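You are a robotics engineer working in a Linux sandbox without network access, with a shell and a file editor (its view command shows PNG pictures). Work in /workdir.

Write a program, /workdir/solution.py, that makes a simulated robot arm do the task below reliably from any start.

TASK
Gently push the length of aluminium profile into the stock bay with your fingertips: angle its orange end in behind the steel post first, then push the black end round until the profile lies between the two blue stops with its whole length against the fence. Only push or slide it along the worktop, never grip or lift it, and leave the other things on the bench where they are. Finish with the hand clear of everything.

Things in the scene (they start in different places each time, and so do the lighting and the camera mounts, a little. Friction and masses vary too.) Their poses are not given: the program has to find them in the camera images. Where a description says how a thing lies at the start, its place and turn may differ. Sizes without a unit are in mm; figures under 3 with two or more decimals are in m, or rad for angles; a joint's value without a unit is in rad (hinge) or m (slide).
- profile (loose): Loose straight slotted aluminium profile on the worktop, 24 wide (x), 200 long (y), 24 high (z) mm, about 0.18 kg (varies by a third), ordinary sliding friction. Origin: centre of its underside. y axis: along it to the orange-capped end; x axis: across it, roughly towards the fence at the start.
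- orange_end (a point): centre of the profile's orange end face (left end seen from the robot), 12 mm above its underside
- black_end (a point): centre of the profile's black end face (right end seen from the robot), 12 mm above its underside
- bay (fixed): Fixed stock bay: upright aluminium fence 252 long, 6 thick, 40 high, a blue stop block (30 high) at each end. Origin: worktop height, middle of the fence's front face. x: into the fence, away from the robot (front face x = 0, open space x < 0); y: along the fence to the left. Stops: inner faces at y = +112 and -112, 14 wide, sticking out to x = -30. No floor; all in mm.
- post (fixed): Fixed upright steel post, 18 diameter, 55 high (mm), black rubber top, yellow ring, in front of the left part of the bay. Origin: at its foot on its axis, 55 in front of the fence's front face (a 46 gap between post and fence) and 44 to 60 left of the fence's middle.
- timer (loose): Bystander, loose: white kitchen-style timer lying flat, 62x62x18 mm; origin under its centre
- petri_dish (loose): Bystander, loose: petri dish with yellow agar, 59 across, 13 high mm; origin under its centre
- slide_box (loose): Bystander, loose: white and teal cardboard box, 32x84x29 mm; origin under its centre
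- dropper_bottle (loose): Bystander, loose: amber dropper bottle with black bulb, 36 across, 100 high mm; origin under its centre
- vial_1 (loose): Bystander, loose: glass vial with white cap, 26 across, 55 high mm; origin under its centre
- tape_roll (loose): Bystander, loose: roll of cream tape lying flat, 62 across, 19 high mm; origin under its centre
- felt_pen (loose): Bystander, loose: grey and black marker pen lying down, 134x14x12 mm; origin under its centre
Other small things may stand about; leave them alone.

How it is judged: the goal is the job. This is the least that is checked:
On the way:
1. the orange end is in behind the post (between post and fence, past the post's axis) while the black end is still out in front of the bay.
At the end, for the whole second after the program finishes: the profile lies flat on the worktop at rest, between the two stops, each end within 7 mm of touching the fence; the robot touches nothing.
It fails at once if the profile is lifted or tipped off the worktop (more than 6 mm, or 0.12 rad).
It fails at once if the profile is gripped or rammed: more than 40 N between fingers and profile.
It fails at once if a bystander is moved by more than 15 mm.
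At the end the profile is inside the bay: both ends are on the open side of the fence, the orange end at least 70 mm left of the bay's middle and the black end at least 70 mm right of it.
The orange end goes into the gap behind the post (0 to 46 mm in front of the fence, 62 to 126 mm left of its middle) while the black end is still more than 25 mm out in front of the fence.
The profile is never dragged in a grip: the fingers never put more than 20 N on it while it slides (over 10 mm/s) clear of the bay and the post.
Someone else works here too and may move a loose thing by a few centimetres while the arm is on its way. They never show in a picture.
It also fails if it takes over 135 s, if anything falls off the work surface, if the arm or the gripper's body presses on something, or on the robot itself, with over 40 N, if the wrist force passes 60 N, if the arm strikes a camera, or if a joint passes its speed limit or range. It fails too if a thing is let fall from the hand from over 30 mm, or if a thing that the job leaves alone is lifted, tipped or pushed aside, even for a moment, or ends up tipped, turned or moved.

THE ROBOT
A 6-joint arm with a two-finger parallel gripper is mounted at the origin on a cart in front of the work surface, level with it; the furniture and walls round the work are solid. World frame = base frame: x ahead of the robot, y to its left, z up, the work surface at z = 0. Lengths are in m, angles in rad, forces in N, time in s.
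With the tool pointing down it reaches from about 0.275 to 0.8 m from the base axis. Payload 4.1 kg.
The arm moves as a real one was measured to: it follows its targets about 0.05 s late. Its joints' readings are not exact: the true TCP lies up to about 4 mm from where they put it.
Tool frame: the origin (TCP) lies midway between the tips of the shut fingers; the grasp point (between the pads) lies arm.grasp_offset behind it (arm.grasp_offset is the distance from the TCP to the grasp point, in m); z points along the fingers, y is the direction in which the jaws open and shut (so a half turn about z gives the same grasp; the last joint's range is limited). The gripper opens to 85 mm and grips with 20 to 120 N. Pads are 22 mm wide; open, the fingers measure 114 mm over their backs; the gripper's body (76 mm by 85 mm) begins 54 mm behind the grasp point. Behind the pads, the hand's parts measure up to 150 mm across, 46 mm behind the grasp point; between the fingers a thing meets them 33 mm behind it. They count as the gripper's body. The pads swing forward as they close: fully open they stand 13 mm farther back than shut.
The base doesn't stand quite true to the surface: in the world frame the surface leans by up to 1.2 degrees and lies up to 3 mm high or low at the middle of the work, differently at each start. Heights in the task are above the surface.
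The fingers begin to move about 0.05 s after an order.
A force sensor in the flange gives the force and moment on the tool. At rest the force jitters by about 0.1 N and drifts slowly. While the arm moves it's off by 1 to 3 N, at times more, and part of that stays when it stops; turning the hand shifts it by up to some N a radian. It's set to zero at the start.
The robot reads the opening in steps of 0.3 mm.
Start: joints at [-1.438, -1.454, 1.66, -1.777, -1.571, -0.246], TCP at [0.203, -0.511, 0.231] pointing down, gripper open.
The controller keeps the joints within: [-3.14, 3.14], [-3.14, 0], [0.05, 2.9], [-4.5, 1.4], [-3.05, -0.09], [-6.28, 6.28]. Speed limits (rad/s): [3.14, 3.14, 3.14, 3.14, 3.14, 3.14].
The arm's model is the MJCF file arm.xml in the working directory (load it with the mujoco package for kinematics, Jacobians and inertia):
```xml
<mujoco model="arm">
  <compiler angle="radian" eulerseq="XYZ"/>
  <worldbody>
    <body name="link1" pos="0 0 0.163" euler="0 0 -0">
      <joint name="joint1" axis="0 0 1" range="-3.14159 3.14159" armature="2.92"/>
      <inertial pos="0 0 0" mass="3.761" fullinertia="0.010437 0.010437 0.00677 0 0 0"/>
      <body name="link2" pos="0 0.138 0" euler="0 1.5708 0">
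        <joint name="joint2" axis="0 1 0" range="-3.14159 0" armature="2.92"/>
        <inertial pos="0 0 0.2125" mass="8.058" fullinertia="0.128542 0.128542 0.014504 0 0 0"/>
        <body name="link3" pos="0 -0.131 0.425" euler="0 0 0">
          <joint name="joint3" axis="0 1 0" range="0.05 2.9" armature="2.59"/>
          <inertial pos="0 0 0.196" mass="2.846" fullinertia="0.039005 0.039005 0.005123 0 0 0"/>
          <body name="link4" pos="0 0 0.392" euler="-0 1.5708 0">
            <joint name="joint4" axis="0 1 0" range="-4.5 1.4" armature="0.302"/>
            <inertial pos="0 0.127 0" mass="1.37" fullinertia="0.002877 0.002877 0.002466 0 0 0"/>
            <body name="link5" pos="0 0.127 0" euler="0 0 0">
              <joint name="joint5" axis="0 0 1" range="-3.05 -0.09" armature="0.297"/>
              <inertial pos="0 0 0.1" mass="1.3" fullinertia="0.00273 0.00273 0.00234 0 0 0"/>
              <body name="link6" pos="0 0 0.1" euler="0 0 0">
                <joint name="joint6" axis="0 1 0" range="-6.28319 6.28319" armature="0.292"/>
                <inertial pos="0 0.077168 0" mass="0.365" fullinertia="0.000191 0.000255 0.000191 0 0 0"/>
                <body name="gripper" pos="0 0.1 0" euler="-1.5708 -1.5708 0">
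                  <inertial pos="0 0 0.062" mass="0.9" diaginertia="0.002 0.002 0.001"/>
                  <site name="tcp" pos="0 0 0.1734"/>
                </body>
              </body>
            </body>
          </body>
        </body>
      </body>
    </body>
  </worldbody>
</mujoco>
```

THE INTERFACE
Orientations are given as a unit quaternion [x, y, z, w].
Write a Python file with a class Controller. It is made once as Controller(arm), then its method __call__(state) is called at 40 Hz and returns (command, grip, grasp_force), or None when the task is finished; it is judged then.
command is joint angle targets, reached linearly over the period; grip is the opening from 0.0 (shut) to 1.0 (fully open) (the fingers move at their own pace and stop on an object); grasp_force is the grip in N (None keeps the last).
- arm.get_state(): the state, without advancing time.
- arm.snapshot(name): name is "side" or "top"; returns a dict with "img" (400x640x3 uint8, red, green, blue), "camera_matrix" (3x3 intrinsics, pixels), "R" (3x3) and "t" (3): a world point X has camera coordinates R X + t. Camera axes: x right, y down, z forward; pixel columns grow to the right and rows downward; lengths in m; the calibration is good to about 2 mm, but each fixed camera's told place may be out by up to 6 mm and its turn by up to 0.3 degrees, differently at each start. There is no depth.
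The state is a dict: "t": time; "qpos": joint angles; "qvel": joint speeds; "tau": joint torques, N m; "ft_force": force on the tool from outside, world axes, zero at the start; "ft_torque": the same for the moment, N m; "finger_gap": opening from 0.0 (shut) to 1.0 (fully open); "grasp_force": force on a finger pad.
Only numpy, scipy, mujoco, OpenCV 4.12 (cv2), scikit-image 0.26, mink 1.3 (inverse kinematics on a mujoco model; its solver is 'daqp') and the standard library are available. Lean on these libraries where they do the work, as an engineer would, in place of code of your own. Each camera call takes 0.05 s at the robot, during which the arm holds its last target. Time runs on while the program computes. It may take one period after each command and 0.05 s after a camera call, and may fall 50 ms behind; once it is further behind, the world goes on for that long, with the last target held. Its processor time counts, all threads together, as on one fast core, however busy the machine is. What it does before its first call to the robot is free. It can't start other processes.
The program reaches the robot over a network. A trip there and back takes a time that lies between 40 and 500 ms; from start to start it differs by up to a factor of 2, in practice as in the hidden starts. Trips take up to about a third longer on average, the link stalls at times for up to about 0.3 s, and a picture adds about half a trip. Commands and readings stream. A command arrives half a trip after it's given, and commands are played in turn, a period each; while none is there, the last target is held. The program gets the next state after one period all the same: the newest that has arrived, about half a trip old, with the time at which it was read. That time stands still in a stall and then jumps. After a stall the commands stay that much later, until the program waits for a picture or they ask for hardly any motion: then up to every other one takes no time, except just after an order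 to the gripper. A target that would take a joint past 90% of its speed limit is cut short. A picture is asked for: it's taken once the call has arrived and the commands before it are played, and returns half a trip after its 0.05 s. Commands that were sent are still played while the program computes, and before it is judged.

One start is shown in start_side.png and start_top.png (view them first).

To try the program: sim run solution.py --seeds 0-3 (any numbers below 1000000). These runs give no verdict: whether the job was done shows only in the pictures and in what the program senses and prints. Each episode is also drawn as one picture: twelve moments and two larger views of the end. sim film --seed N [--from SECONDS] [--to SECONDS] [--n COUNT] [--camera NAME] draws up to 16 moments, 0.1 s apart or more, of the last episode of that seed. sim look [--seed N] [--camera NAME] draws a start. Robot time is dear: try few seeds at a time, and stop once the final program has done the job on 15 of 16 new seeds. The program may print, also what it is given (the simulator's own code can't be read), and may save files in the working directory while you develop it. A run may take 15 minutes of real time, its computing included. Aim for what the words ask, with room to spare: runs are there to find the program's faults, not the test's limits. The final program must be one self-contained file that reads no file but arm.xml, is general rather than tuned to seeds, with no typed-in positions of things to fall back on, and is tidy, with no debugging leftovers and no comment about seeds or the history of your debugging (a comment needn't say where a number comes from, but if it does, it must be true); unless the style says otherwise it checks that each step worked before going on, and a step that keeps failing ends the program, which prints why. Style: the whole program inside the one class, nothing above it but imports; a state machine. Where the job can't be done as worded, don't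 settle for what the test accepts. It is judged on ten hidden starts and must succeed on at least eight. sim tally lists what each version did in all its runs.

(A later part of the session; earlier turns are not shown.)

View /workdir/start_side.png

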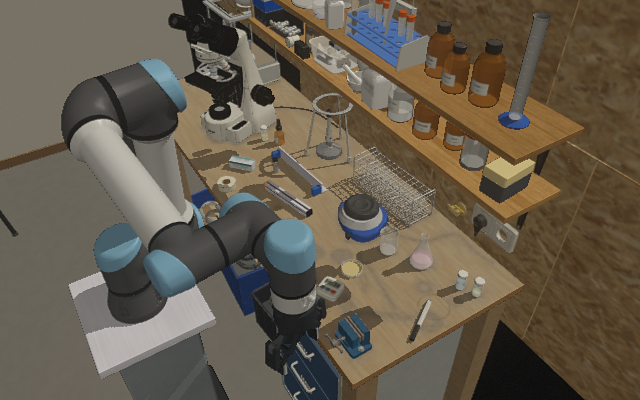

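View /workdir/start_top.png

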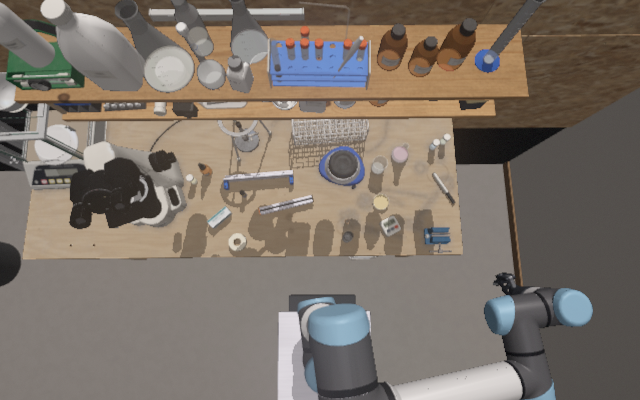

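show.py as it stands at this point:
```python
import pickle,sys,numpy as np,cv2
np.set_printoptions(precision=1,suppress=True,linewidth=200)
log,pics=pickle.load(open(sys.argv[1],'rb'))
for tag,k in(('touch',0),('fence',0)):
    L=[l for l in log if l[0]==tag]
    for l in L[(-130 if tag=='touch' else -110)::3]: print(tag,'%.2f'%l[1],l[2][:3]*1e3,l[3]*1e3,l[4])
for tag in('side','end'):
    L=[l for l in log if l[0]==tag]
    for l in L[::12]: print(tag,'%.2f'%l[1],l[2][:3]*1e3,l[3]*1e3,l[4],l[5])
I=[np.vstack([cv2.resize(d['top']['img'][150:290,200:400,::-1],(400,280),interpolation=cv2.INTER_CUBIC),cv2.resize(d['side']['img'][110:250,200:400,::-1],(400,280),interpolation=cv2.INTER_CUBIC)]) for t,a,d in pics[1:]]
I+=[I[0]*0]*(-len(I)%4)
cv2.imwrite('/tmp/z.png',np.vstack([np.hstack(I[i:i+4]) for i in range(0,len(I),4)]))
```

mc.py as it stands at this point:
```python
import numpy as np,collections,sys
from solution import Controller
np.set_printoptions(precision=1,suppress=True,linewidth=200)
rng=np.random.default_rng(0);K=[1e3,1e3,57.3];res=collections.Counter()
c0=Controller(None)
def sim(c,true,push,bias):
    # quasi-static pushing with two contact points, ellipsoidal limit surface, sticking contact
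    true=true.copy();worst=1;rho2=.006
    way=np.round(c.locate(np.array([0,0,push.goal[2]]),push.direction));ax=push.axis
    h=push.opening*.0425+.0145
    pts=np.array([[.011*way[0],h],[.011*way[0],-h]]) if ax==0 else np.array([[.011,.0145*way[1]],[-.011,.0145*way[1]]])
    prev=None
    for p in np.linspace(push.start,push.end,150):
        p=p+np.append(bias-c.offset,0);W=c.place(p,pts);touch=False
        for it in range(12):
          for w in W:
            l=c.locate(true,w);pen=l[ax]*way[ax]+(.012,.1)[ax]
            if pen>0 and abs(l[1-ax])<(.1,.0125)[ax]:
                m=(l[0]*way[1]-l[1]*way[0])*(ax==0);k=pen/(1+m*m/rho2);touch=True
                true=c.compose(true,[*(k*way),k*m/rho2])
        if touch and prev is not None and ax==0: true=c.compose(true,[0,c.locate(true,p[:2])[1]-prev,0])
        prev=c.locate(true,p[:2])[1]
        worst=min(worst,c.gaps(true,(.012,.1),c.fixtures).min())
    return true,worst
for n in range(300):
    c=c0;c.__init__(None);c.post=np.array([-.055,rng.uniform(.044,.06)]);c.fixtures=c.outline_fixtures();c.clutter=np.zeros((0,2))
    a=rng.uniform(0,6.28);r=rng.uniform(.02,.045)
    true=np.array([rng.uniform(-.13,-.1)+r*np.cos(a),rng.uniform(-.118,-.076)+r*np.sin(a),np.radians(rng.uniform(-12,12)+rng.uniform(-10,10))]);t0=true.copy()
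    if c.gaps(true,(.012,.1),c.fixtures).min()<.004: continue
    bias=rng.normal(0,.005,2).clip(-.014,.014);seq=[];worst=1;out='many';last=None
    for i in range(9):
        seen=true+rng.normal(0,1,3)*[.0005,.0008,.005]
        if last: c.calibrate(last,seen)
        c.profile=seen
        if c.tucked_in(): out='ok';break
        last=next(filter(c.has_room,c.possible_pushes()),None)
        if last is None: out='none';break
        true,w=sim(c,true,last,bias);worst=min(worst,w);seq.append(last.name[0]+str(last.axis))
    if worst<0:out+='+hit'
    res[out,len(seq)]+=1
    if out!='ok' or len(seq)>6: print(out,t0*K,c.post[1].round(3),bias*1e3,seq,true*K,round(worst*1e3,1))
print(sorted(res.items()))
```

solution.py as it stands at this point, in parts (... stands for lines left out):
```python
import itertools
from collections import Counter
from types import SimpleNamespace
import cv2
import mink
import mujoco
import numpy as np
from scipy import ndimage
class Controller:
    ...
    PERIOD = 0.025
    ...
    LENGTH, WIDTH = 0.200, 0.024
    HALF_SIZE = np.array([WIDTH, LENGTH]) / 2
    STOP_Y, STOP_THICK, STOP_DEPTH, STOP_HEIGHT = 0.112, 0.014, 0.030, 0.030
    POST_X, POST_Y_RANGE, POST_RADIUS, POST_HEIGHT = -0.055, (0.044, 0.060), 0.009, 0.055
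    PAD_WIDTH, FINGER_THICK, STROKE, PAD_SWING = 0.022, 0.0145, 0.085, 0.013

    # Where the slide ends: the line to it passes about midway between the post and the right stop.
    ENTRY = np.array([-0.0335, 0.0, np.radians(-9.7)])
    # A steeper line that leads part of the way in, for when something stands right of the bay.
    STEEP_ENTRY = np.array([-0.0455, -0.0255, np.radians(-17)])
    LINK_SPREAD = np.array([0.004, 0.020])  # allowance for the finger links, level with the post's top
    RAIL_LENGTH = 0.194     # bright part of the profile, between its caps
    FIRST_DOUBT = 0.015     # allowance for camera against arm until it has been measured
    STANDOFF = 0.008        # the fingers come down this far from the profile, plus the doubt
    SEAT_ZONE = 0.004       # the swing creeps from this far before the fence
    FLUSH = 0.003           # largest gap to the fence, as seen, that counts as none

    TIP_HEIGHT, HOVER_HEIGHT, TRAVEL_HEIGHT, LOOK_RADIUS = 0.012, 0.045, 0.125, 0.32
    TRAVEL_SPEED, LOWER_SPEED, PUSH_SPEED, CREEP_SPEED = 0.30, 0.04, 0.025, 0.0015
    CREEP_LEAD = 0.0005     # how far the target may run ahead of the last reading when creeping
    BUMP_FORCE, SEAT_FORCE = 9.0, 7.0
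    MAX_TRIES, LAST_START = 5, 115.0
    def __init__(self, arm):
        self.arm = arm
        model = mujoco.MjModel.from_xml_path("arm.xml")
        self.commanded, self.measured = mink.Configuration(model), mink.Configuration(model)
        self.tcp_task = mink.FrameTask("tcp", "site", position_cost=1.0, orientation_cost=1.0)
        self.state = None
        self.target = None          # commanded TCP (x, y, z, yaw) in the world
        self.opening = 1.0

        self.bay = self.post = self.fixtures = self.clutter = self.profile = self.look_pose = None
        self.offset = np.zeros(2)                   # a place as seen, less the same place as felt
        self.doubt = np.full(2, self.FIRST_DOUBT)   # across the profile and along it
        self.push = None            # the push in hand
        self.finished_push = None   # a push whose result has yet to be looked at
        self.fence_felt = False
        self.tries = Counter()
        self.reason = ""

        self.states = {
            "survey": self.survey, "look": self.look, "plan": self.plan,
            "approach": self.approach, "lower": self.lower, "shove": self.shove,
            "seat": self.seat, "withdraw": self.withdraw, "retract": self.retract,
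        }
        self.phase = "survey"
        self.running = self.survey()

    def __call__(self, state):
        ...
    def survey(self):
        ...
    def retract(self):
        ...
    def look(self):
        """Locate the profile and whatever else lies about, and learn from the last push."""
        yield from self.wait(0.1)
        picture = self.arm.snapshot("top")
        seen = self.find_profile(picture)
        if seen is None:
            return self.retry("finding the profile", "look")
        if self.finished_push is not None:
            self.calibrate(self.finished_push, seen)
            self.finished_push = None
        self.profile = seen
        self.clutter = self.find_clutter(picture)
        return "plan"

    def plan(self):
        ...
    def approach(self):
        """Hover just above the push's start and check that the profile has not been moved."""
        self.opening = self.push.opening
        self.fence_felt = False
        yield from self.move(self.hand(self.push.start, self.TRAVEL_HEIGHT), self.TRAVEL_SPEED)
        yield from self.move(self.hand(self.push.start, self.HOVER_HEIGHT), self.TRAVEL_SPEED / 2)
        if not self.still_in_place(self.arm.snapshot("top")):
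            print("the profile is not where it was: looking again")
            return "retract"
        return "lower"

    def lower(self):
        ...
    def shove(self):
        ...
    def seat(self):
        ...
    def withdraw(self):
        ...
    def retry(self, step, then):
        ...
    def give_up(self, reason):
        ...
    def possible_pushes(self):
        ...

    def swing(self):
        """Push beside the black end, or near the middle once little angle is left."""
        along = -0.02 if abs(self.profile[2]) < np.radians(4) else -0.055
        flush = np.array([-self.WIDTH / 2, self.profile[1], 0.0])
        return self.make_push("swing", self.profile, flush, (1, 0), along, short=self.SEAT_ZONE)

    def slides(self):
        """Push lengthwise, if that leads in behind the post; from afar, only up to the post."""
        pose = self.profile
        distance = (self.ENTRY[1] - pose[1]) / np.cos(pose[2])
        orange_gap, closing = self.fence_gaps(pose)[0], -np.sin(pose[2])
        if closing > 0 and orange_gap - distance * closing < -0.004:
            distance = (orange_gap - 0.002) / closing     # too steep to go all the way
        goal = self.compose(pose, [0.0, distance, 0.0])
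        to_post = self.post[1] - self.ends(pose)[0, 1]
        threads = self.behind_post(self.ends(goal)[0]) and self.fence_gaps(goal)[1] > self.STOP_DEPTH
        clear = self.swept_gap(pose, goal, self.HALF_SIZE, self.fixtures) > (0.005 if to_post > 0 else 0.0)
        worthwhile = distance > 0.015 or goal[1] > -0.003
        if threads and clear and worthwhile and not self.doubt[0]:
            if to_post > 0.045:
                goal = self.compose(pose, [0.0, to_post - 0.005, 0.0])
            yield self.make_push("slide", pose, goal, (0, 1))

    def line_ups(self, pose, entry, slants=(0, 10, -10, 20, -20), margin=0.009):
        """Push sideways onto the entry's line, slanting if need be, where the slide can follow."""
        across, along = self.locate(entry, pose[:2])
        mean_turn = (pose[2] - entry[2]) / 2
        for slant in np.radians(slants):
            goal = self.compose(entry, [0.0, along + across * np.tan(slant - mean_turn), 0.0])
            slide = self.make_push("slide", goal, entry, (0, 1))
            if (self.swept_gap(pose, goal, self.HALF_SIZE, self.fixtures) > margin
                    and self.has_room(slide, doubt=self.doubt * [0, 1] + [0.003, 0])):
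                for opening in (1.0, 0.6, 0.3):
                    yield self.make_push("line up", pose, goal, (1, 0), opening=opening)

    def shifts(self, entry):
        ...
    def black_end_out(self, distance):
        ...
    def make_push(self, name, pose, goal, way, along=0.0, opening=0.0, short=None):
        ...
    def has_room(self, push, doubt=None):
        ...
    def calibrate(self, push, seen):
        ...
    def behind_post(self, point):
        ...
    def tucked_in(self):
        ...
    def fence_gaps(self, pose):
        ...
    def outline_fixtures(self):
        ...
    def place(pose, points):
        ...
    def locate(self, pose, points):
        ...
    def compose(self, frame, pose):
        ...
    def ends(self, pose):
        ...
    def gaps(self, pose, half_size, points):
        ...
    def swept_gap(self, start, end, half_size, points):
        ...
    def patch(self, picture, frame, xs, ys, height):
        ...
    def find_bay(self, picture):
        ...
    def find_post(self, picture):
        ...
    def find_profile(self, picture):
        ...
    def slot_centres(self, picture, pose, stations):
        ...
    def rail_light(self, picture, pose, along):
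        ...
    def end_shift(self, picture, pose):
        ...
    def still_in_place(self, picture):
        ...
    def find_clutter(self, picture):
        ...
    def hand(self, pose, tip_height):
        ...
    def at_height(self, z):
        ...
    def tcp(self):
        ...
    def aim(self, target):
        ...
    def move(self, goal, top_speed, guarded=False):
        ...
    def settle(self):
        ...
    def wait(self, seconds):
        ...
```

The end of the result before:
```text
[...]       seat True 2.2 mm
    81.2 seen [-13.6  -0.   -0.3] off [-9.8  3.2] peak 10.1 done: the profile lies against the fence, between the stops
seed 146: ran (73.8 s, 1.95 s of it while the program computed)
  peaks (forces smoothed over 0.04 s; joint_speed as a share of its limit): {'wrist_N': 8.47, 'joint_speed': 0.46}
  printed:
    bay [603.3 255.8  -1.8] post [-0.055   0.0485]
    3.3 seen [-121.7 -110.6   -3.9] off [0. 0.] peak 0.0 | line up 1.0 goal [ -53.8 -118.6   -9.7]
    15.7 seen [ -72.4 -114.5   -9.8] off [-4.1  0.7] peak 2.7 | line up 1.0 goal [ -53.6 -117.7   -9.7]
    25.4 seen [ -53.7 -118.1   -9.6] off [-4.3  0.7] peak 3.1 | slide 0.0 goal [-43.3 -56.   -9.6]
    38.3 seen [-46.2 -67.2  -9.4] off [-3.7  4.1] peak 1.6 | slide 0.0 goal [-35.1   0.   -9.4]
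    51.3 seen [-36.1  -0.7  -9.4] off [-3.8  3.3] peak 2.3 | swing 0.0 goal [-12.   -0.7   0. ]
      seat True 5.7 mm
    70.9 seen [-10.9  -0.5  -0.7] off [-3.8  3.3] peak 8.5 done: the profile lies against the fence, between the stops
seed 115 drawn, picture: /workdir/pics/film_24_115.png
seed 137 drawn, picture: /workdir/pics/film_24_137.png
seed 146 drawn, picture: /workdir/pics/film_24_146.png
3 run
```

```bash
cd /workdir; python - <<'E'
import pickle,cv2,numpy as np,glob
from solution import Controller
c=Controller(None);rows=[]
for f in ('data/r_642_179.pkl','data/r_600_270.pkl'):
    log,pics,c.bay,c.post=pickle.load(open(f,'rb'))
    for ph,pr,p in [x for x in pics if x[0]=='approach'][:6]:
        rows.append(c.patch(p,c.bay,np.arange(.03,-.2,-.0008),np.arange(.14,-.28,-.0008),.024).clip(0,255).astype('uint8')[...,::-1])
rows+=[rows[0]*0]*(-len(rows)%3)
cv2.imwrite('/tmp/z.png',np.vstack([np.hstack(rows[i:i+3]) for i in range(0,len(rows),3)]))
E
```

View /tmp/z.png

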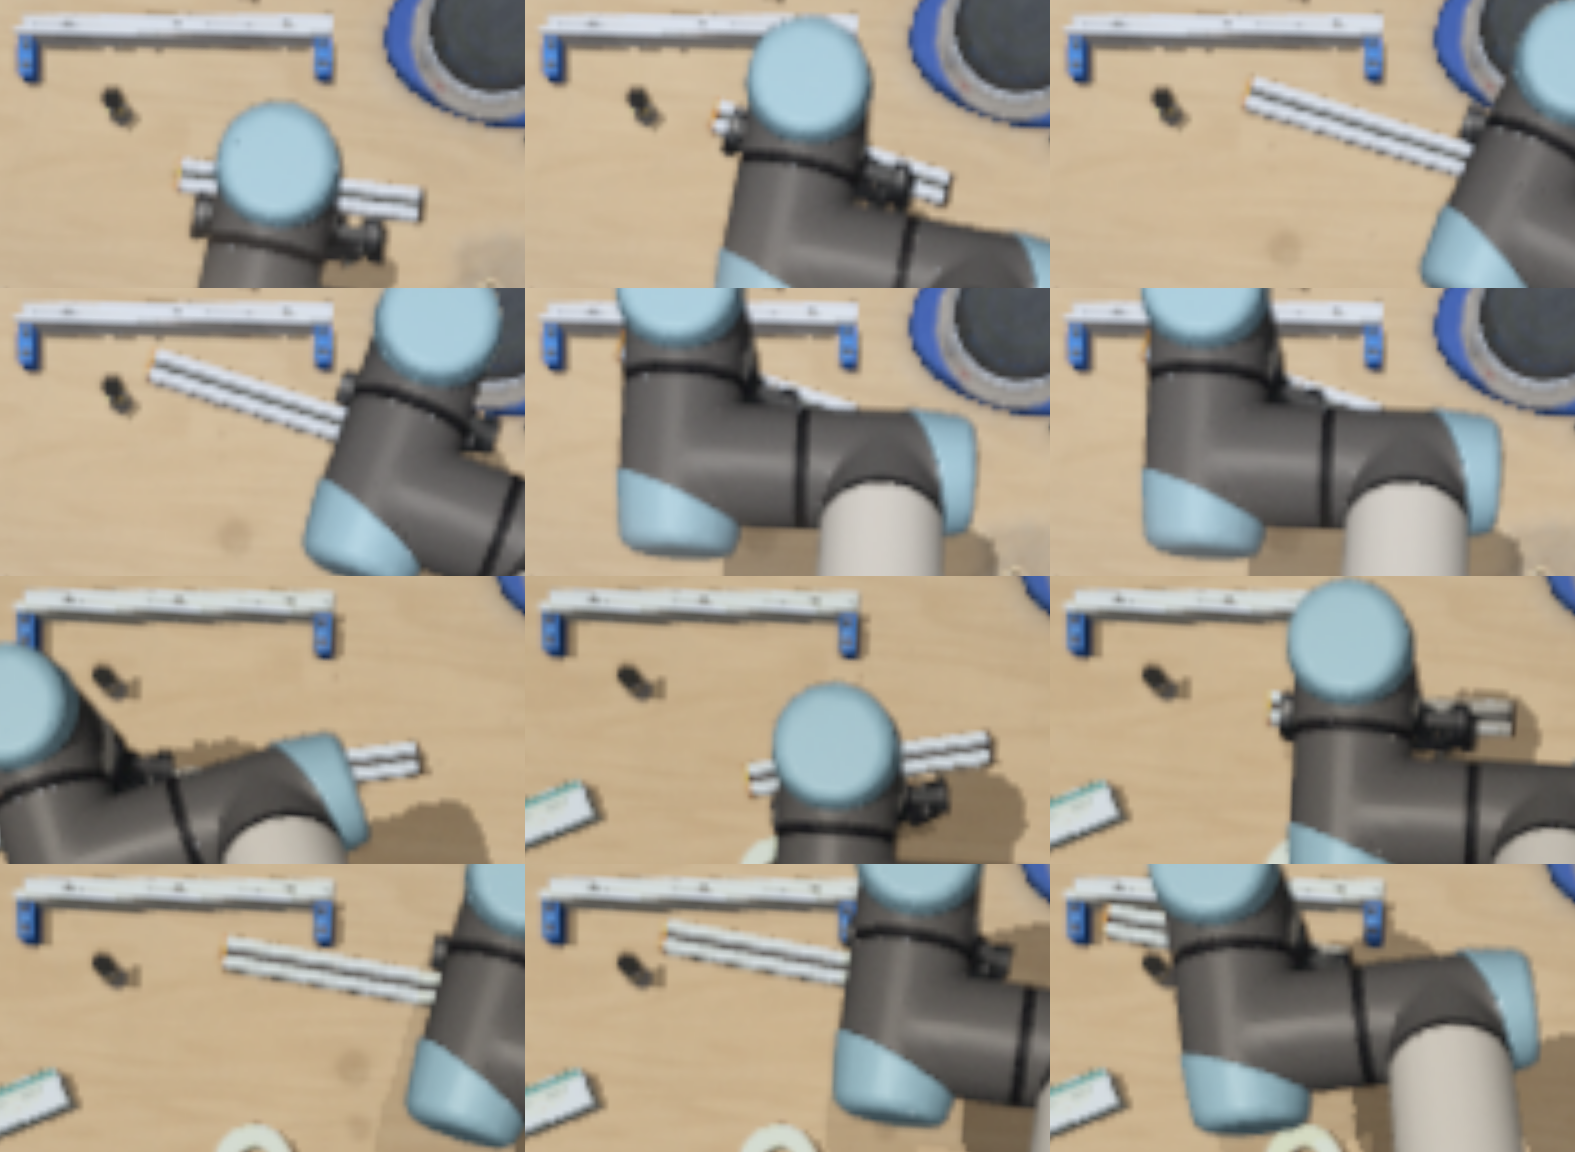

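```bash
cd /workdir; python - <<'E'
s=open('solution.py').read()
def rep(a,b):
    global s
    assert s.count(a)==1,a
    s=s.replace(a,b)
rep('''            self.finished_push = None
        self.profile = seen
''','''            self.finished_push = None
        if self.ends_hidden:
            self.ends_hidden = abs(self.ends(seen) - self.ends(self.profile)).max() < 0.003
        self.profile = seen
''')
rep('''        if not self.still_in_place(self.arm.snapshot("top")):
            print("the profile is not where it was: looking again")
            return "retract"
        return "lower"
''','''        if self.ends_hidden or self.still_in_place(self.arm.snapshot("top")):
            self.ends_hidden = False
            self.tries["reaching the profile"] = 0
            return "lower"
        print("the profile does not show where it was: looking again")
        self.ends_hidden = True
        self.tries[self.push.name] -= 1
        yield from self.retract()
        return self.retry("reaching the profile", "look")
''')
rep('''        self.fence_felt = False
        self.tries =''','''        self.ends_hidden = False    # the hover check failed, yet the profile was not seen to move
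        self.fence_felt = False
        self.tries =''')
rep('''                for opening in (1.0, 0.6, 0.3):
                    yield self.make_push("line up", pose, goal, (1, 0), opening=opening)''','''                for place, opening in ((0.0, 1.0), (0.0, 0.6), (-0.02, 0.7), (0.0, 0.3)):
                    yield self.make_push("line up", pose, goal, (1, 0), place, opening)''')
rep("SEAT_ZONE = 0.004","SEAT_ZONE = 0.005");rep("FLUSH = 0.003 ","FLUSH = 0.004 ")
open('solution.py','w').write(s)
E
cat > chk.py <<'E'
import pickle,cv2,numpy as np,glob
from solution import Controller
c=Controller(None);rng=np.random.default_rng(0);n=acc=0;rows=[]
for f in sorted(glob.glob('data/r_*')):
    log,pics,c.bay,c.post=pickle.load(open(f,'rb'))
    for ph,pr,p in [x for x in pics if x[0]=='approach'][:1]:
        for i in range(300):
            a=rng.uniform(0,6.28);r=rng.uniform(.012,.045);c.profile=pr+[r*np.cos(a),r*np.sin(a),rng.normal()*.05];n+=1
            if c.still_in_place(p): acc+=1;print(f,np.round((c.profile-pr)*[1e3,1e3,57]))
    L=[x[2]['img'] for x in pics if x[0]=='look']
    rows.append(np.clip(2*np.abs(pics[0][2]['img'].astype(int)-L[-1]),0,255)[110:270,130:470].astype('uint8'))
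print(acc,n)
rows+=[rows[0]*0]*(-len(rows)%4)
cv2.imwrite('/tmp/z.png',np.vstack([np.hstack(rows[i:i+4]) for i in range(0,len(rows),4)]))
E
python chk.py | tail -30;cat solution.py devtail.py > dev.py;  sim run dev.py --seeds 115
```

View /tmp/z.png

```text
data/r_558_253.pkl [11.  6. -2.]
data/r_561_257.pkl [-12.  -5.  -2.]
data/r_561_257.pkl [-20.  -3.   1.]
data/r_564_164.pkl [-15.  -0.  -2.]
data/r_564_164.pkl [-19.  40.  -3.]
data/r_600_270.pkl [ 2. 26. -1.]
data/r_600_270.pkl [10. 31.  4.]
data/r_600_270.pkl [ 2. 31. -1.]
data/r_600_270.pkl [17.  6. -1.]
data/r_600_270.pkl [ 2. 25. -2.]
data/r_600_270.pkl [ 4. 33.  1.]
data/r_600_270.pkl [ 6. 30.  1.]
data/r_603_255.pkl [-13.  -0.   3.]
data/r_619_173.pkl [14. -2.  4.]
14 3000
seed 115: ran (93.5 s, 3.14 s of it while the program computed)
  peaks (forces smoothed over 0.04 s; joint_speed as a share of its limit): {'wrist_N': 5.8, 'joint_speed': 0.42}
  printed:
    bay [642.2 179.1   4.3] post [-0.055  0.046]
    3.3 seen [-120.3  -99.    -7.3] off [0. 0.] peak 0.0 | line up 1.0 goal [ -71.2 -109.5  -17. ]
    15.0 seen [ -90.  -104.5  -17.5] off [-4.8  1.5] peak 1.7 | line up 1.0 goal [ -71.4 -110.2  -17. ]
    25.1 seen [ -71.2 -111.2  -17.5] off [-4.8  1.5] peak 2.2 | slide 0.0 goal [-54.2 -57.  -17.5]
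    37.8 seen [-58.8 -73.3 -17.8] off [-5.4 -0.4] peak 2.6 | slide 0.0 goal [-44.6 -29.  -17.8]
    49.9 seen [-44.3 -29.6 -18.2] off [-5.6 -0.9] peak 2.1 | line up 0.7 goal [-38.8 -30.9  -9.7]
    59.6 seen [-36.1 -31.8 -12.4] off [-5.9 -0.8] peak 1.5 | line up 0.6 goal [-38.8 -31.3  -9.7]
    the profile does not show where it was: looking again
    66.1 seen [-36.  -31.3 -12.4] off [-5.9 -0.8] peak 0.0 | line up 0.6 goal [-38.8 -30.8  -9.7]
    75.0 seen [-36.1 -31.8 -12.4] off [-5.9 -0.8] peak 1.7 | line up 0.6 goal [-38.8 -31.3  -9.7]
    the profile does not show where it was: looking again
    81.7 seen [-36.1 -31.8 -12.4] off [-5.9 -0.8] peak 0.0 | line up 0.6 goal [-38.8 -31.3  -9.7]
    90.7 seen [-36.1 -31.8 -12.4] off [-5.9 -0.8] peak 2.6 failed: 'line up' did not succeed in 5 tries
seed 115 drawn, picture: /workdir/pics/film_25_115.png
1 run
```

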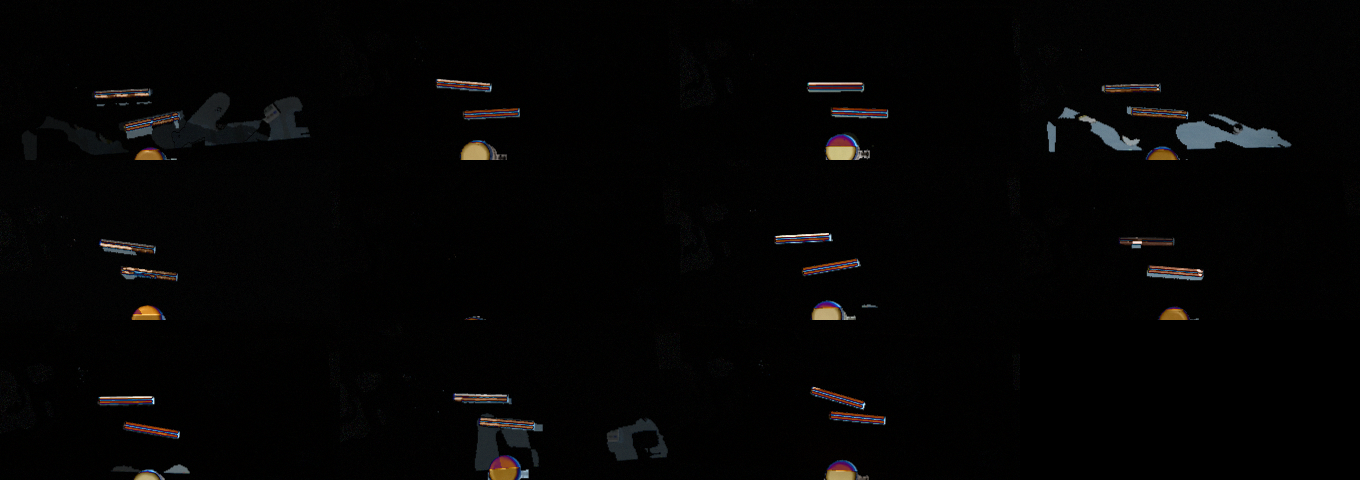

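```bash
cd /workdir; python - <<'E'
s=open('solution.py').read()
def rep(a,b):
    global s
    assert s.count(a)==1,a
    s=s.replace(a,b)
rep('''    # A steeper line that leads part of the way in, for when something stands right of the bay.
    STEEP_ENTRY = np.array([-0.0455, -0.0255, np.radians(-17)])''','''    # For when something stands right of the bay: on this line the fence guides the last of the slide.
    STEEP_ENTRY = np.array([-0.0365, 0.0, np.radians(-16)])''')
a=s.index("    def slides(self):");b=s.index("    def line_ups(self")
s=s[:a]+'''    def slides(self):
        """Push lengthwise, if that leads in behind the post; from afar, only up to the post."""
        pose = self.profile
        goal = self.compose(pose, [0.0, (self.ENTRY[1] - pose[1]) / np.cos(pose[2]), 0.0])
        orange_gap, black_gap = self.fence_gaps(goal)
        turned_by_fence = goal + min(orange_gap, 0.0) * np.array([0.5, 0.0, -1 / self.LENGTH])
        to_post = self.post[1] - self.ends(pose)[0, 1]
        threads = (self.behind_post(self.ends(goal)[0]) and black_gap > self.STOP_DEPTH
                   and self.gaps(turned_by_fence, self.HALF_SIZE, self.fixtures).min() > 0.002)
        clear = self.swept_gap(pose, goal, self.HALF_SIZE, self.fixtures) > (0.005 if to_post > 0 else 0.0)
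        if threads and clear and not self.doubt[0]:
            if to_post > 0.045:
                goal = self.compose(pose, [0.0, to_post - 0.005, 0.0])
            yield self.make_push("slide", pose, goal, (0, 1))

'''+s[b:]
open('solution.py','w').write(s)
m=open('mc.py').read()
m=m.replace("        prev=c.locate","        og=c.fence_gaps(true)[0]\n        if og<0: true=true+og*np.array([.5,0,-5])\n        prev=c.locate")
open('mc.py','w').write(m)
E
python mc.py; cat solution.py devtail.py > dev.py;  sim run dev.py --seeds 115,157,129
```

```text
ok [-85.2 -55.5  13.9] 0.045 [9.9 3.1] ['m1', 'm1', 'm0', 'l0', 'l0', 's1', 's1'] [-33.1   0.5  -9.7] 8.2
[(('ok', 3), 9), (('ok', 4), 274), (('ok', 5), 13), (('ok', 6), 1), (('ok', 7), 1)]
seed 115: ran (71.98 s, 2.31 s of it while the program computed)
  peaks (forces smoothed over 0.04 s; joint_speed as a share of its limit): {'wrist_N': 9.98, 'joint_speed': 0.41}
  printed:
    bay [642.2 179.1   4.3] post [-0.055  0.046]
    3.3 seen [-120.3  -99.    -7.3] off [0. 0.] peak 0.0 | line up 1.0 goal [ -68.  -109.7  -16. ]
    15.5 seen [ -87.  -105.   -16.5] off [-4.8  1.4] peak 2.8 | line up 1.0 goal [ -68.2 -110.5  -16. ]
    25.8 seen [ -67.9 -110.9  -16.5] off [-4.9  1.4] peak 1.6 | slide 0.0 goal [-52.  -57.2 -16.5]
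    38.6 seen [-56.2 -73.2 -16.8] off [-5.4 -0.1] peak 2.5 | slide 0.0 goal [-34.1   0.  -16.8]
    52.7 seen [-38.    0.6 -14.7] off [-5.6 -1. ] peak 1.9 | swing 0.0 goal [-12.    0.6   0. ]
      seat True 3.9 mm
    69.2 seen [-13.1  -0.   -0. ] off [-5.6 -1. ] peak 9.9 done: the profile lies against the fence, between the stops
seed 157: ran (64.57 s, 1.75 s of it while the program computed)
  peaks (forces smoothed over 0.04 s; joint_speed as a share of its limit): {'wrist_N': 11.04, 'joint_speed': 0.4}
  printed:
    bay [565.3 115.4  -4.2] post [-0.055   0.0585]
    3.0 seen [-105.   -92.   -10.1] off [0. 0.] peak 0.0 | line up 1.0 goal [ -50.8 -101.4   -9.7]
    13.8 seen [-66.6 -99.1 -10.3] off [-1.5  0.3] peak 2.0 | line up 1.0 goal [ -50.9 -101.9   -9.7]
    22.7 seen [ -50.2 -101.9  -10.3] off [-1.5  0.3] peak 3.0 | slide 0.0 goal [-40.1 -45.8 -10.3]
    34.6 seen [-44.1 -70.6 -10.6] off [-3.3 -9.8] peak 1.4 | slide 0.0 goal [-30.8   0.  -10.6]
    47.2 seen [-30.8   0.6 -10.5] off [-3.2 -9.2] peak 2.1 | swing 0.0 goal [-12.    0.6   0. ]
      seat True 3.9 mm
    61.9 seen [-12.8   0.5   0.2] off [-3.2 -9.2] peak 11.0 done: the profile lies against the fence, between the stops
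seed 129: ran (69.63 s, 1.89 s of it while the program computed)
  peaks (forces smoothed over 0.04 s; joint_speed as a share of its limit): {'wrist_N': 10.68, 'joint_speed': 0.45}
  printed:
    bay [608.8 239.1   5.7] post [-0.055   0.0565]
    3.4 seen [-103.3 -104.6   10.5] off [0. 0.] peak 0.0 | line up 1.0 goal [ -51.3 -104.2   -9.7]
    15.3 seen [ -68.7 -102.6   -8.9] off [-3.2  0.5] peak 3.4 | line up 1.0 goal [ -51.5 -105.5   -9.7]
    25.2 seen [ -51.7 -105.1  -10.1] off [-3.8  0.7] peak 6.0 | slide 0.0 goal [-41.6 -47.9 -10.1]
    38.0 seen [-43.6 -62.2 -10.4] off [-3.7  1.1] peak 4.6 | slide 0.0 goal [-32.1   0.  -10.4]
    51.1 seen [-31.5  -0.1 -10.8] off [-3.7  1. ] peak 4.4 | swing 0.0 goal [-12.   -0.1   0. ]
      seat True 3.9 mm
    66.9 seen [-12.8  -0.    0.1] off [-3.7  1. ] peak 10.4 done: the profile lies against the fence, between the stops
seed 115 drawn, picture: /workdir/pics/film_28_115.png
seed 129 drawn, picture: /workdir/pics/film_28_129.png
seed 157 drawn, picture: /workdir/pics/film_28_157.png
3 run
```

```bash
cd /workdir; python - <<'E'
import pickle,numpy as np
np.set_printoptions(precision=1,suppress=True)
log,*_=pickle.load(open('data/r_608_239.pkl','rb'))
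for l in [l for l in log if 16<l[1]<25][::10]: print(l[0],'%.1f'%l[1],l[2][:3]*1e3,l[4])
E
cat > stage.py <<'E'

Dev=Controller
class Controller(Dev):
    def __init__(s,arm):
        Dev.__init__(s,arm);s.n=0;s.nl=0
    def find_profile(s,p):
        r=Dev.find_profile(s,p);s.nl+=1
        if s.nl==2 and s.script: s.script=False; s.tries.clear()
        if s.nl==2 and STALE: r=r+[.025,-.015,0]; print('(stale sighting)')
        return r
    script=True
    def possible_pushes(s):
        s.n+=1
        if s.n==1:
            yield MAKE(s)
        else: yield from Dev.possible_pushes(s)
E
(cat dev.py stage.py; echo "STALE=False
def MAKE(s): return s.make_push('stage',s.profile,np.array([-.066,s.profile[1],np.radians(8)]),(1,0),0.,1.,short=0.)") > st1.py
(cat dev.py stage.py; echo "STALE=True
def MAKE(s): return s.make_push('stage',s.profile,s.compose(s.profile,[0,.045,0]),(0,1),short=0.)") > st2.py
sim run st1.py --seeds 23; sim run st2.py --seeds 122
```

```text
approach 16.2 [298.1 117.  125. ] [ 1.6  1.9 -0.3]
approach 16.6 [326.9 118.9 123.3] [ 1.4  1.8 -0.2]
approach 16.8 [391.7 123.1 119.6] [ 0.8  1.9 -0.1]
approach 17.1 [464.5 127.8 115.4] [-0.1  1.5  0.2]
approach 17.3 [514.  131.  112.5] [1.6 2.  0.5]
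approach 17.5 [522.9 131.6 109.3] [1.3 1.6 0.3]
approach 17.9 [522.9 131.6  82.9] [ 0.6  2.2 -0.5]
approach 18.1 [522.9 131.6  47.9] [1.3 1.8 0.8]
approach 18.4 [522.9 131.6  32. ] [ 1.4  1.8 -0.3]
lower 19.4 [522.9 131.6  29.6] [1.4 2.  0. ]
lower 19.6 [522.9 131.6  22.3] [1.3 1.7 0. ]
lower 19.9 [522.9 131.6  12.5] [0.9 1.8 0.4]
lower 20.1 [522.9 131.6   3.8] [1.6 1.9 0.5]
lower 20.3 [522.9 131.6  -0.7] [1.2 1.9 0.4]
shove 20.6 [523.7 131.6  -1. ] [ 1.4  1.7 -0.2]
shove 20.9 [527.1 131.4  -1. ] [1.5 2.2 0.3]
shove 21.1 [532.5 131.2  -1. ] [1.6 2.  0.3]
shove 21.3 [538.7 130.9  -1. ] [1.3 1.9 0.7]
shove 21.6 [544.2 130.6  -1. ] [1.2 1.5 0.3]
shove 21.8 [547.6 130.4  -1. ] [-1.4  2.   2.3]
withdraw 22.1 [547.9 130.4  -1. ] [-1.3  2.2  2.5]
withdraw 22.3 [542.5 130.8  -1. ] [-2.   2.3  2.6]
retract 22.6 [540.4 131.   -0. ] [0.4 1.8 1. ]
retract 22.8 [540.4 131.   16.8] [ 1.6  1.5 -0.2]
retract 23.1 [540.4 131.   49. ] [ 1.4  1.8 -0.2]
retract 23.3 [540.4 131.   85.7] [ 1.6  1.7 -1.5]
retract 23.6 [540.4 131.  114.3] [1.6 2.3 0. ]
retract 23.7 [540.4 131.  125. ] [ 1.3  1.8 -0.8]
retract 24.1 [518.1 129.7 125. ] [1.2 1.2 0.1]
retract 24.4 [459.4 126.3 125. ] [1.5 1.9 0.2]
retract 24.5 [385.9 122.1 125. ] [ 2.1  1.4 -0.6]
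retract 24.8 [324.6 118.5 125. ] [ 1.6  1.8 -0.2]
seed 23: ran (99.22 s, 2.67 s of it while the program computed)
  peaks (forces smoothed over 0.04 s; joint_speed as a share of its limit): {'wrist_N': 10.73, 'joint_speed': 0.42}
  printed:
    bay [619.2 173.   -5.3] post [-0.055  0.058]
    3.2 seen [-108.   -98.5   -3.7] off [0. 0.] peak 0.0 | stage 1.0 goal [-66.  -98.5   8. ]
    14.8 seen [-66.1 -98.6   7.5] off [0. 0.] peak 2.5 | make room 0.0 goal [-69.3 -73.8   7.5]
    26.3 seen [-68.3 -76.6   6.9] off [0. 0.] peak 2.2 | line up 1.0 goal [-46.7 -77.1  -9.7]
    36.1 seen [-53.8 -76.   -1.6] off [-0.4  0.1] peak 2.2 | make room 0.0 goal [-67.2 -76.   -9.3]
    47.1 seen [-62.5 -75.5 -11.7] off [-0.4  0.1] peak 2.0 | line up 1.0 goal [-46.9 -78.5  -9.7]
    56.8 seen [-46.1 -79.2 -10.4] off [-0.1  0. ] peak 2.4 | slide 0.0 goal [-31.6   0.  -10.4]
    70.7 seen [-33.8 -18.2 -11. ] off [-0.7 -3.3] peak 2.3 | slide 0.0 goal [-30.2   0.  -11. ]
    80.5 seen [-30.5   0.1 -10.8] off [-0.7 -3.3] peak 1.6 | swing 0.0 goal [-12.    0.1   0. ]
      seat True 4.2 mm
    96.5 seen [-12.2   0.5  -0.2] off [-0.7 -3.3] peak 10.9 done: the profile lies against the fence, between the stops
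seed 23 drawn, picture: /workdir/pics/film_29_23.png
1 run
seed 122: ran (18.48 s, 1.1 s of it while the program computed)
  peaks (forces smoothed over 0.04 s; joint_speed as a share of its limit): {'wrist_N': 4.28, 'joint_speed': 0.42}
  printed:
    bay [605.5 173.6  -3.6] post [-0.055   0.0515]
    3.2 seen [-103.7  -82.1    2.6] off [0. 0.] peak 0.0 | stage 0.0 goal [-105.8  -37.1    2.6]
    (stale sighting)
    15.3 seen [-78.9 -54.5   1.4] off [0. 0.] peak 2.2 failed: no push is clear of the bay, the post and the other things
seed 122 drawn, picture: /workdir/pics/film_30_122.png
1 run
```

```bash
cd /workdir; sed -i 's/r=r+\[.025,-.015,0\]/r=r+[-.01,-.03,0]/; s/\[0,.045,0\]/[0,.04,0]/' st2.py; sim run st2.py --seeds 122; cat solution.py | sed -n 1,330p
```

```text
seed 122: ran (18.56 s, 1.55 s of it while the program computed)
  peaks (forces smoothed over 0.04 s; joint_speed as a share of its limit): {'wrist_N': 4.57, 'joint_speed': 0.42}
  printed:
    bay [605.5 173.6  -3.6] post [-0.055   0.0515]
    3.3 seen [-103.7  -82.1    2.6] off [0. 0.] peak 0.0 | stage 0.0 goal [-105.6  -42.1    2.6]
    (stale sighting)
    15.1 seen [-113.8  -74.5    1.6] off [0. 0.] peak 1.8 failed: no push is clear of the bay, the post and the other things
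seed 122 drawn, picture: /workdir/pics/film_31_122.png
1 run
import itertools
from collections import Counter
from types import SimpleNamespace

import cv2
import mink
import mujoco
import numpy as np
from scipy import ndimage


class Controller:
    """Pushes the profile into the stock bay with the fingertips, looking after every push.

    The pushes are:
      line up  open fingers on the long side, onto a slanting line that passes behind the post
      slide    shut fingers on the black end, along that line until the orange end is in
      swing    shut fingers beside the black end, round until the fence is felt
      make room  a nudge lengthwise or away from the bay, if lining up is not yet possible

    The camera and the arm disagree by up to a centimetre or so. The first push in each direction
    therefore stops short, and where it leaves the profile tells what the disagreement is.

    Planar poses are (x, y, yaw), in the bay's frame unless said otherwise. Each state of the
    machine is a generator that yields once per control period and returns the next state's name.
    """

    PERIOD = 0.025

    # The things, from the task's description.
    LENGTH, WIDTH = 0.200, 0.024
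    HALF_SIZE = np.array([WIDTH, LENGTH]) / 2
    STOP_Y, STOP_THICK, STOP_DEPTH, STOP_HEIGHT = 0.112, 0.014, 0.030, 0.030
    POST_X, POST_Y_RANGE, POST_RADIUS, POST_HEIGHT = -0.055, (0.044, 0.060), 0.009, 0.055
    PAD_WIDTH, FINGER_THICK, STROKE, PAD_SWING = 0.022, 0.0145, 0.085, 0.013

    # Where the slide ends: the line to it passes about midway between the post and the right stop.
    ENTRY = np.array([-0.0335, 0.0, np.radians(-9.7)])
    # For when something stands right of the bay: on this line the fence guides the last of the slide.
    STEEP_ENTRY = np.array([-0.0365, 0.0, np.radians(-16)])
    LINK_SPREAD = np.array([0.004, 0.020])  # allowance for the finger links, level with the post's top
    RAIL_LENGTH = 0.194     # bright part of the profile, between its caps
    FIRST_DOUBT = 0.015     # allowance for camera against arm until it has been measured
    STANDOFF = 0.008        # the fingers come down this far from the profile, plus the doubt
    SEAT_ZONE = 0.005       # the swing creeps from this far before the fence
    FLUSH = 0.004           # largest gap to the fence, as seen, that counts as none

    TIP_HEIGHT, HOVER_HEIGHT, TRAVEL_HEIGHT, LOOK_RADIUS = 0.012, 0.045, 0.125, 0.32
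    TRAVEL_SPEED, LOWER_SPEED, PUSH_SPEED, CREEP_SPEED = 0.30, 0.04, 0.025, 0.0015
    CREEP_LEAD = 0.0005     # how far the target may run ahead of the last reading when creeping
    BUMP_FORCE, SEAT_FORCE = 9.0, 7.0
    MAX_TRIES, LAST_START = 5, 115.0

    def __init__(self, arm):
        self.arm = arm
        model = mujoco.MjModel.from_xml_path("arm.xml")
        self.commanded, self.measured = mink.Configuration(model), mink.Configuration(model)
        self.tcp_task = mink.FrameTask("tcp", "site", position_cost=1.0, orientation_cost=1.0)
        self.state = None
        self.target = None          # commanded TCP (x, y, z, yaw) in the world
        self.opening = 1.0

        self.bay = self.post = self.fixtures = self.clutter = self.profile = self.look_pose = None
        self.offset = np.zeros(2)                   # a place as seen, less the same place as felt
        self.doubt = np.full(2, self.FIRST_DOUBT)   # across the profile and along it
        self.push = None            # the push in hand
        self.finished_push = None   # a push whose result has yet to be looked at
        self.ends_hidden = False    # the hover check failed, yet the profile was not seen to move
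        self.fence_felt = False
        self.tries = Counter()
        self.reason = ""

        self.states = {
            "survey": self.survey, "look": self.look, "plan": self.plan,
            "approach": self.approach, "lower": self.lower, "shove": self.shove,
            "seat": self.seat, "withdraw": self.withdraw, "retract": self.retract,
        }
        self.phase = "survey"
        self.running = self.survey()

    def __call__(self, state):
        self.state = state
        while self.phase in self.states:
            try:
                next(self.running)
                return self.commanded.q, self.opening, 20.0
            except StopIteration as end:
                self.phase = end.value
                if self.phase in self.states:
                    self.running = self.states[self.phase]()
        print(f"{self.phase}: {self.reason}")
        return None

    # ------------------------------------------------------------------ states

    def survey(self):
        """Find the bay and the post, then bring the hand round to wait in front of them."""
        self.commanded.update(self.state["qpos"])
        tcp = self.commanded.get_transform_frame_to_world("tcp", "site")
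        axes = tcp.rotation().as_matrix()
        self.target = np.append(tcp.translation(), np.arctan2(axes[1, 0], axes[0, 0]))

        picture = self.arm.snapshot("top")
        self.bay = self.find_bay(picture)
        if self.bay is None:
            yield from self.wait(0.5)
            return self.retry("finding the bay", "survey")
        self.post = self.find_post(picture)
        self.fixtures = self.outline_fixtures()

        bearing = np.arctan2(self.bay[1], self.bay[0])
        self.look_pose = np.array([self.LOOK_RADIUS * np.cos(bearing),
                                   self.LOOK_RADIUS * np.sin(bearing), self.TRAVEL_HEIGHT, 0.0])
        yield from self.move([*self.look_pose[:2], self.target[2], 0.0], 1.5 * self.TRAVEL_SPEED)
        return "retract"

    def retract(self):
        """Take the hand up and out of the camera's view of the work."""
        if self.target[2] < self.TRAVEL_HEIGHT:
            yield from self.move(self.at_height(self.TRAVEL_HEIGHT), self.TRAVEL_SPEED / 2)
        yield from self.move(self.look_pose, self.TRAVEL_SPEED)
        return "look"

    def look(self):
        """Locate the profile and whatever else lies about, and learn from the last push."""
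        yield from self.wait(0.1)
        picture = self.arm.snapshot("top")
        seen = self.find_profile(picture)
        if seen is None:
            return self.retry("finding the profile", "look")
        if self.finished_push is not None:
            self.calibrate(self.finished_push, seen)
            self.finished_push = None
        if self.ends_hidden:
            self.ends_hidden = abs(self.ends(seen) - self.ends(self.profile)).max() < 0.003
        self.profile = seen
        self.clutter = self.find_clutter(picture)
        return "plan"

    def plan(self):
        """Finish if the profile is home; otherwise choose the next push."""
        yield
        if self.fence_felt and self.tucked_in() and self.fence_gaps(self.profile).max() < self.FLUSH:
            self.reason = "the profile lies against the fence, between the stops"
            return "done"
        if self.state["t"] > self.LAST_START:
            return self.give_up("there is no time for another push")
        self.push = next(filter(self.has_room, self.possible_pushes()), None)
        if self.push is None:
            return self.give_up("no push is clear of the bay, the post and the other things")
        return self.retry(self.push.name, "approach")

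    def approach(self):
        """Hover just above the push's start and check that the profile has not been moved."""
        self.opening = self.push.opening
        self.fence_felt = False
        yield from self.move(self.hand(self.push.start, self.TRAVEL_HEIGHT), self.TRAVEL_SPEED)
        yield from self.move(self.hand(self.push.start, self.HOVER_HEIGHT), self.TRAVEL_SPEED / 2)
        if self.ends_hidden or self.still_in_place(self.arm.snapshot("top")):
            self.ends_hidden = False
            self.tries["reaching the profile"] = 0
            return "lower"
        print("the profile does not show where it was: looking again")
        self.ends_hidden = True
        self.tries[self.push.name] -= 1
        yield from self.retract()
        return self.retry("reaching the profile", "look")

    def lower(self):
        """Bring the fingertips down beside the profile."""
        yield from self.settle()
        if abs(self.state["finger_gap"] - self.opening) > 0.1:
            print("the fingers did not reach their opening")
            return "retract"
        down = self.hand(self.push.start, self.TIP_HEIGHT)
        if not (yield from self.move(down, self.LOWER_SPEED, guarded=True)):
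            print("the fingers met something on the way down")
            return "retract"
        return "shove"

    def shove(self):
        """Make the push, stopping if it meets more than sliding friction."""
        end = self.hand(self.push.end, self.TIP_HEIGHT)
        if not (yield from self.move(end, self.PUSH_SPEED, guarded=True)):
            print(f"{self.push.name}: the push met resistance")
            return "withdraw"
        self.finished_push = self.push
        return "seat" if self.push.name == "swing" else "withdraw"

    def seat(self):
        """Creep on until the fence pushes back. The small lead keeps network delay harmless."""
        yield from self.settle()
        inward = np.array([np.cos(self.bay[2]), np.sin(self.bay[2]), 0.0])
        origin, first, tare = self.target, self.tcp(), self.state["ft_force"]
        depth = 0.0
        for _ in range(round(15.0 / self.PERIOD)):
            self.fence_felt = (tare - self.state["ft_force"]) @ inward > self.SEAT_FORCE
            if self.fence_felt or depth > 2.5 * self.SEAT_ZONE:
                break
            if depth < (self.tcp() - first) @ inward + self.CREEP_LEAD:
                depth += self.CREEP_SPEED * self.PERIOD
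            self.aim(origin + depth * np.append(inward, 0.0))
            yield
        return "withdraw"

    def withdraw(self):
        """Back away from the profile, so that the fingers do not brush it as they rise."""
        away = self.place([0.0, 0.0, self.bay[2]], -self.STANDOFF * self.push.direction)
        yield from self.move(self.target + [*away, 0.0, 0.0], self.PUSH_SPEED)
        return "retract"

    def retry(self, step, then):
        """Count one more try at a step; go on to the state `then` unless it has had too many."""
        self.tries[step] += 1
        if self.tries[step] > self.MAX_TRIES:
            return self.give_up(f"'{step}' did not succeed in {self.MAX_TRIES} tries")
        return then

    def give_up(self, reason):
        self.reason = reason
        return "failed"

    # ---------------------------------------------------------------- planning

    def possible_pushes(self):
        """The pushes that would help from the profile's present pose, best first."""
        if self.tucked_in():
            yield self.swing()
            return
        yield from self.slides()
        orange, black = self.ends(self.profile)
        overshoot = self.locate(self.ENTRY, black)[0]
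        if overshoot > 0.004:
            yield self.black_end_out(overshoot + 0.02)
        else:
            yield from self.line_ups(self.profile, self.ENTRY)
        if not self.behind_post(orange):
            yield from self.shifts(self.ENTRY)
        yield from self.line_ups(self.profile, self.ENTRY, slants=(0, 10, 20, 28), margin=0.003)
        if not self.behind_post(orange):
            yield from self.line_ups(self.profile, self.STEEP_ENTRY)
            yield from self.shifts(self.STEEP_ENTRY)

    def swing(self):
        """Push beside the black end, or near the middle once little angle is left."""
        along = -0.02 if abs(self.profile[2]) < np.radians(4) else -0.055
        flush = np.array([-self.WIDTH / 2, self.profile[1], 0.0])
        return self.make_push("swing", self.profile, flush, (1, 0), along, short=self.SEAT_ZONE)

    def slides(self):
        """Push lengthwise, if that leads in behind the post; from afar, only up to the post."""
        pose = self.profile
        goal = self.compose(pose, [0.0, (self.ENTRY[1] - pose[1]) / np.cos(pose[2]), 0.0])
        orange_gap, black_gap = self.fence_gaps(goal)
        turned_by_fence = goal + min(orange_gap, 0.0) * np.array([0.5, 0.0, -1 / self.LENGTH])
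        to_post = self.post[1] - self.ends(pose)[0, 1]
        threads = (self.behind_post(self.ends(goal)[0]) and black_gap > self.STOP_DEPTH
                   and self.gaps(turned_by_fence, self.HALF_SIZE, self.fixtures).min() > 0.002)
        clear = self.swept_gap(pose, goal, self.HALF_SIZE, self.fixtures) > (0.005 if to_post > 0 else 0.0)
        if threads and clear and not self.doubt[0]:
            if to_post > 0.045:
                goal = self.compose(pose, [0.0, to_post - 0.005, 0.0])
            yield self.make_push("slide", pose, goal, (0, 1))

    def line_ups(self, pose, entry, slants=(0, 10, -10, 20, -20), margin=0.009):
        """Push sideways onto the entry's line, slanting if need be, where the slide can follow."""
        across, along = self.locate(entry, pose[:2])
        mean_turn = (pose[2] - entry[2]) / 2
        for slant in np.radians(slants):
            goal = self.compose(entry, [0.0, along + across * np.tan(slant - mean_turn), 0.0])
            slide = self.make_push("slide", goal, entry, (0, 1))
            if (self.swept_gap(pose, goal, self.HALF_SIZE, self.fixtures) > margin
                    and self.has_room(slide, doubt=self.doubt * [0, 1] + [0.003, 0])):
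                for place, opening in ((0.0, 1.0), (0.0, 0.6), (-0.02, 0.7), (0.0, 0.3)):
                    yield self.make_push("line up", pose, goal, (1, 0), place, opening)

    def shifts(self, entry):
        """Push on either end, to a place from which the profile can be lined up."""
        for distance in (-0.025, 0.025, -0.045, 0.045, -0.065):
            goal = self.compose(self.profile, [0.0, distance, 0.0])
            if (self.swept_gap(self.profile, goal, self.HALF_SIZE, self.fixtures) > 0.002
                    and any(map(self.has_room, self.line_ups(goal, entry)))):
                yield self.make_push("make room", self.profile, goal, (0, np.sign(distance)), short=0.0)

    def black_end_out(self, distance):
        """Push the black end from behind, turning the profile about its orange end."""
        goal = self.profile - [distance / 2, 0.0, distance / self.LENGTH]
        return self.make_push("make room", self.profile, goal, (-1, 0), along=-0.088, short=0.0)

    def make_push(self, name, pose, goal, way, along=0.0, opening=0.0, short=None):
        """A push of the profile from `pose` to `goal`, the jaws always in line with its length.

        `way` is the push's direction in the profile's frame and `along` its place on a long side.
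        The hand stops `short` of the goal, by default by the doubt in that direction.
        """
        way = np.array(way)
        axis = int(np.argmax(abs(way)))
        fingers = np.array([self.PAD_WIDTH / 2, opening * self.STROKE / 2 + self.FINGER_THICK])
        contact = [0.0, along] - way * (self.HALF_SIZE + fingers)
        short = self.doubt[axis] if short is None else short
        return SimpleNamespace(
            name=name, pose=pose, goal=goal, way=way, axis=axis, opening=opening, fingers=fingers,
            start=self.compose(pose, [*(contact - way * (self.doubt[axis] + self.STANDOFF)), 0.0]),
            end=self.compose(goal, [*(contact - way * short), 0.0]),
            direction=self.place([0.0, 0.0, goal[2]], way))

    def has_room(self, push, doubt=None):
        """Whether the fingers keep clear of everything, and the profile of the other things."""
        reach = push.fingers + (self.doubt if doubt is None else doubt)
        return (self.swept_gap(push.start, push.end, reach, self.fixtures) > 0.001
                and self.swept_gap(push.start, push.end, reach + self.LINK_SPREAD, self.post[None]) > self.POST_RADIUS
                and self.swept_gap(push.start, push.end, reach, self.clutter) > 0.004
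                and self.swept_gap(push.pose, push.goal, self.HALF_SIZE, self.clutter) > 0.003)

    def calibrate(self, push, seen):
        """If a push moved the profile, the profile now marks where the fingers really stopped."""
        if push.name not in ("line up", "slide"):
            return
        corners = self.place(push.end, push.fingers * [[1, 1], [1, -1], [-1, 1], [-1, -1]])
        gap = -(self.locate(seen, corners) @ push.way).max() - self.HALF_SIZE[push.axis]
        moved = ((self.ends(seen) - self.ends(push.pose)) @ push.direction).max() > 0.003
        doubt = self.doubt[push.axis]
        if moved and abs(gap) < doubt + 0.006:
            self.offset += gap * push.direction
            self.doubt[push.axis] = 0.0
        elif doubt and not moved:
            self.offset += min(gap - doubt, 0.0) * push.direction   # it fell short: reach farther

    def behind_post(self, point):
        return point[0] > self.post[0] and point[1] > self.post[1]
```

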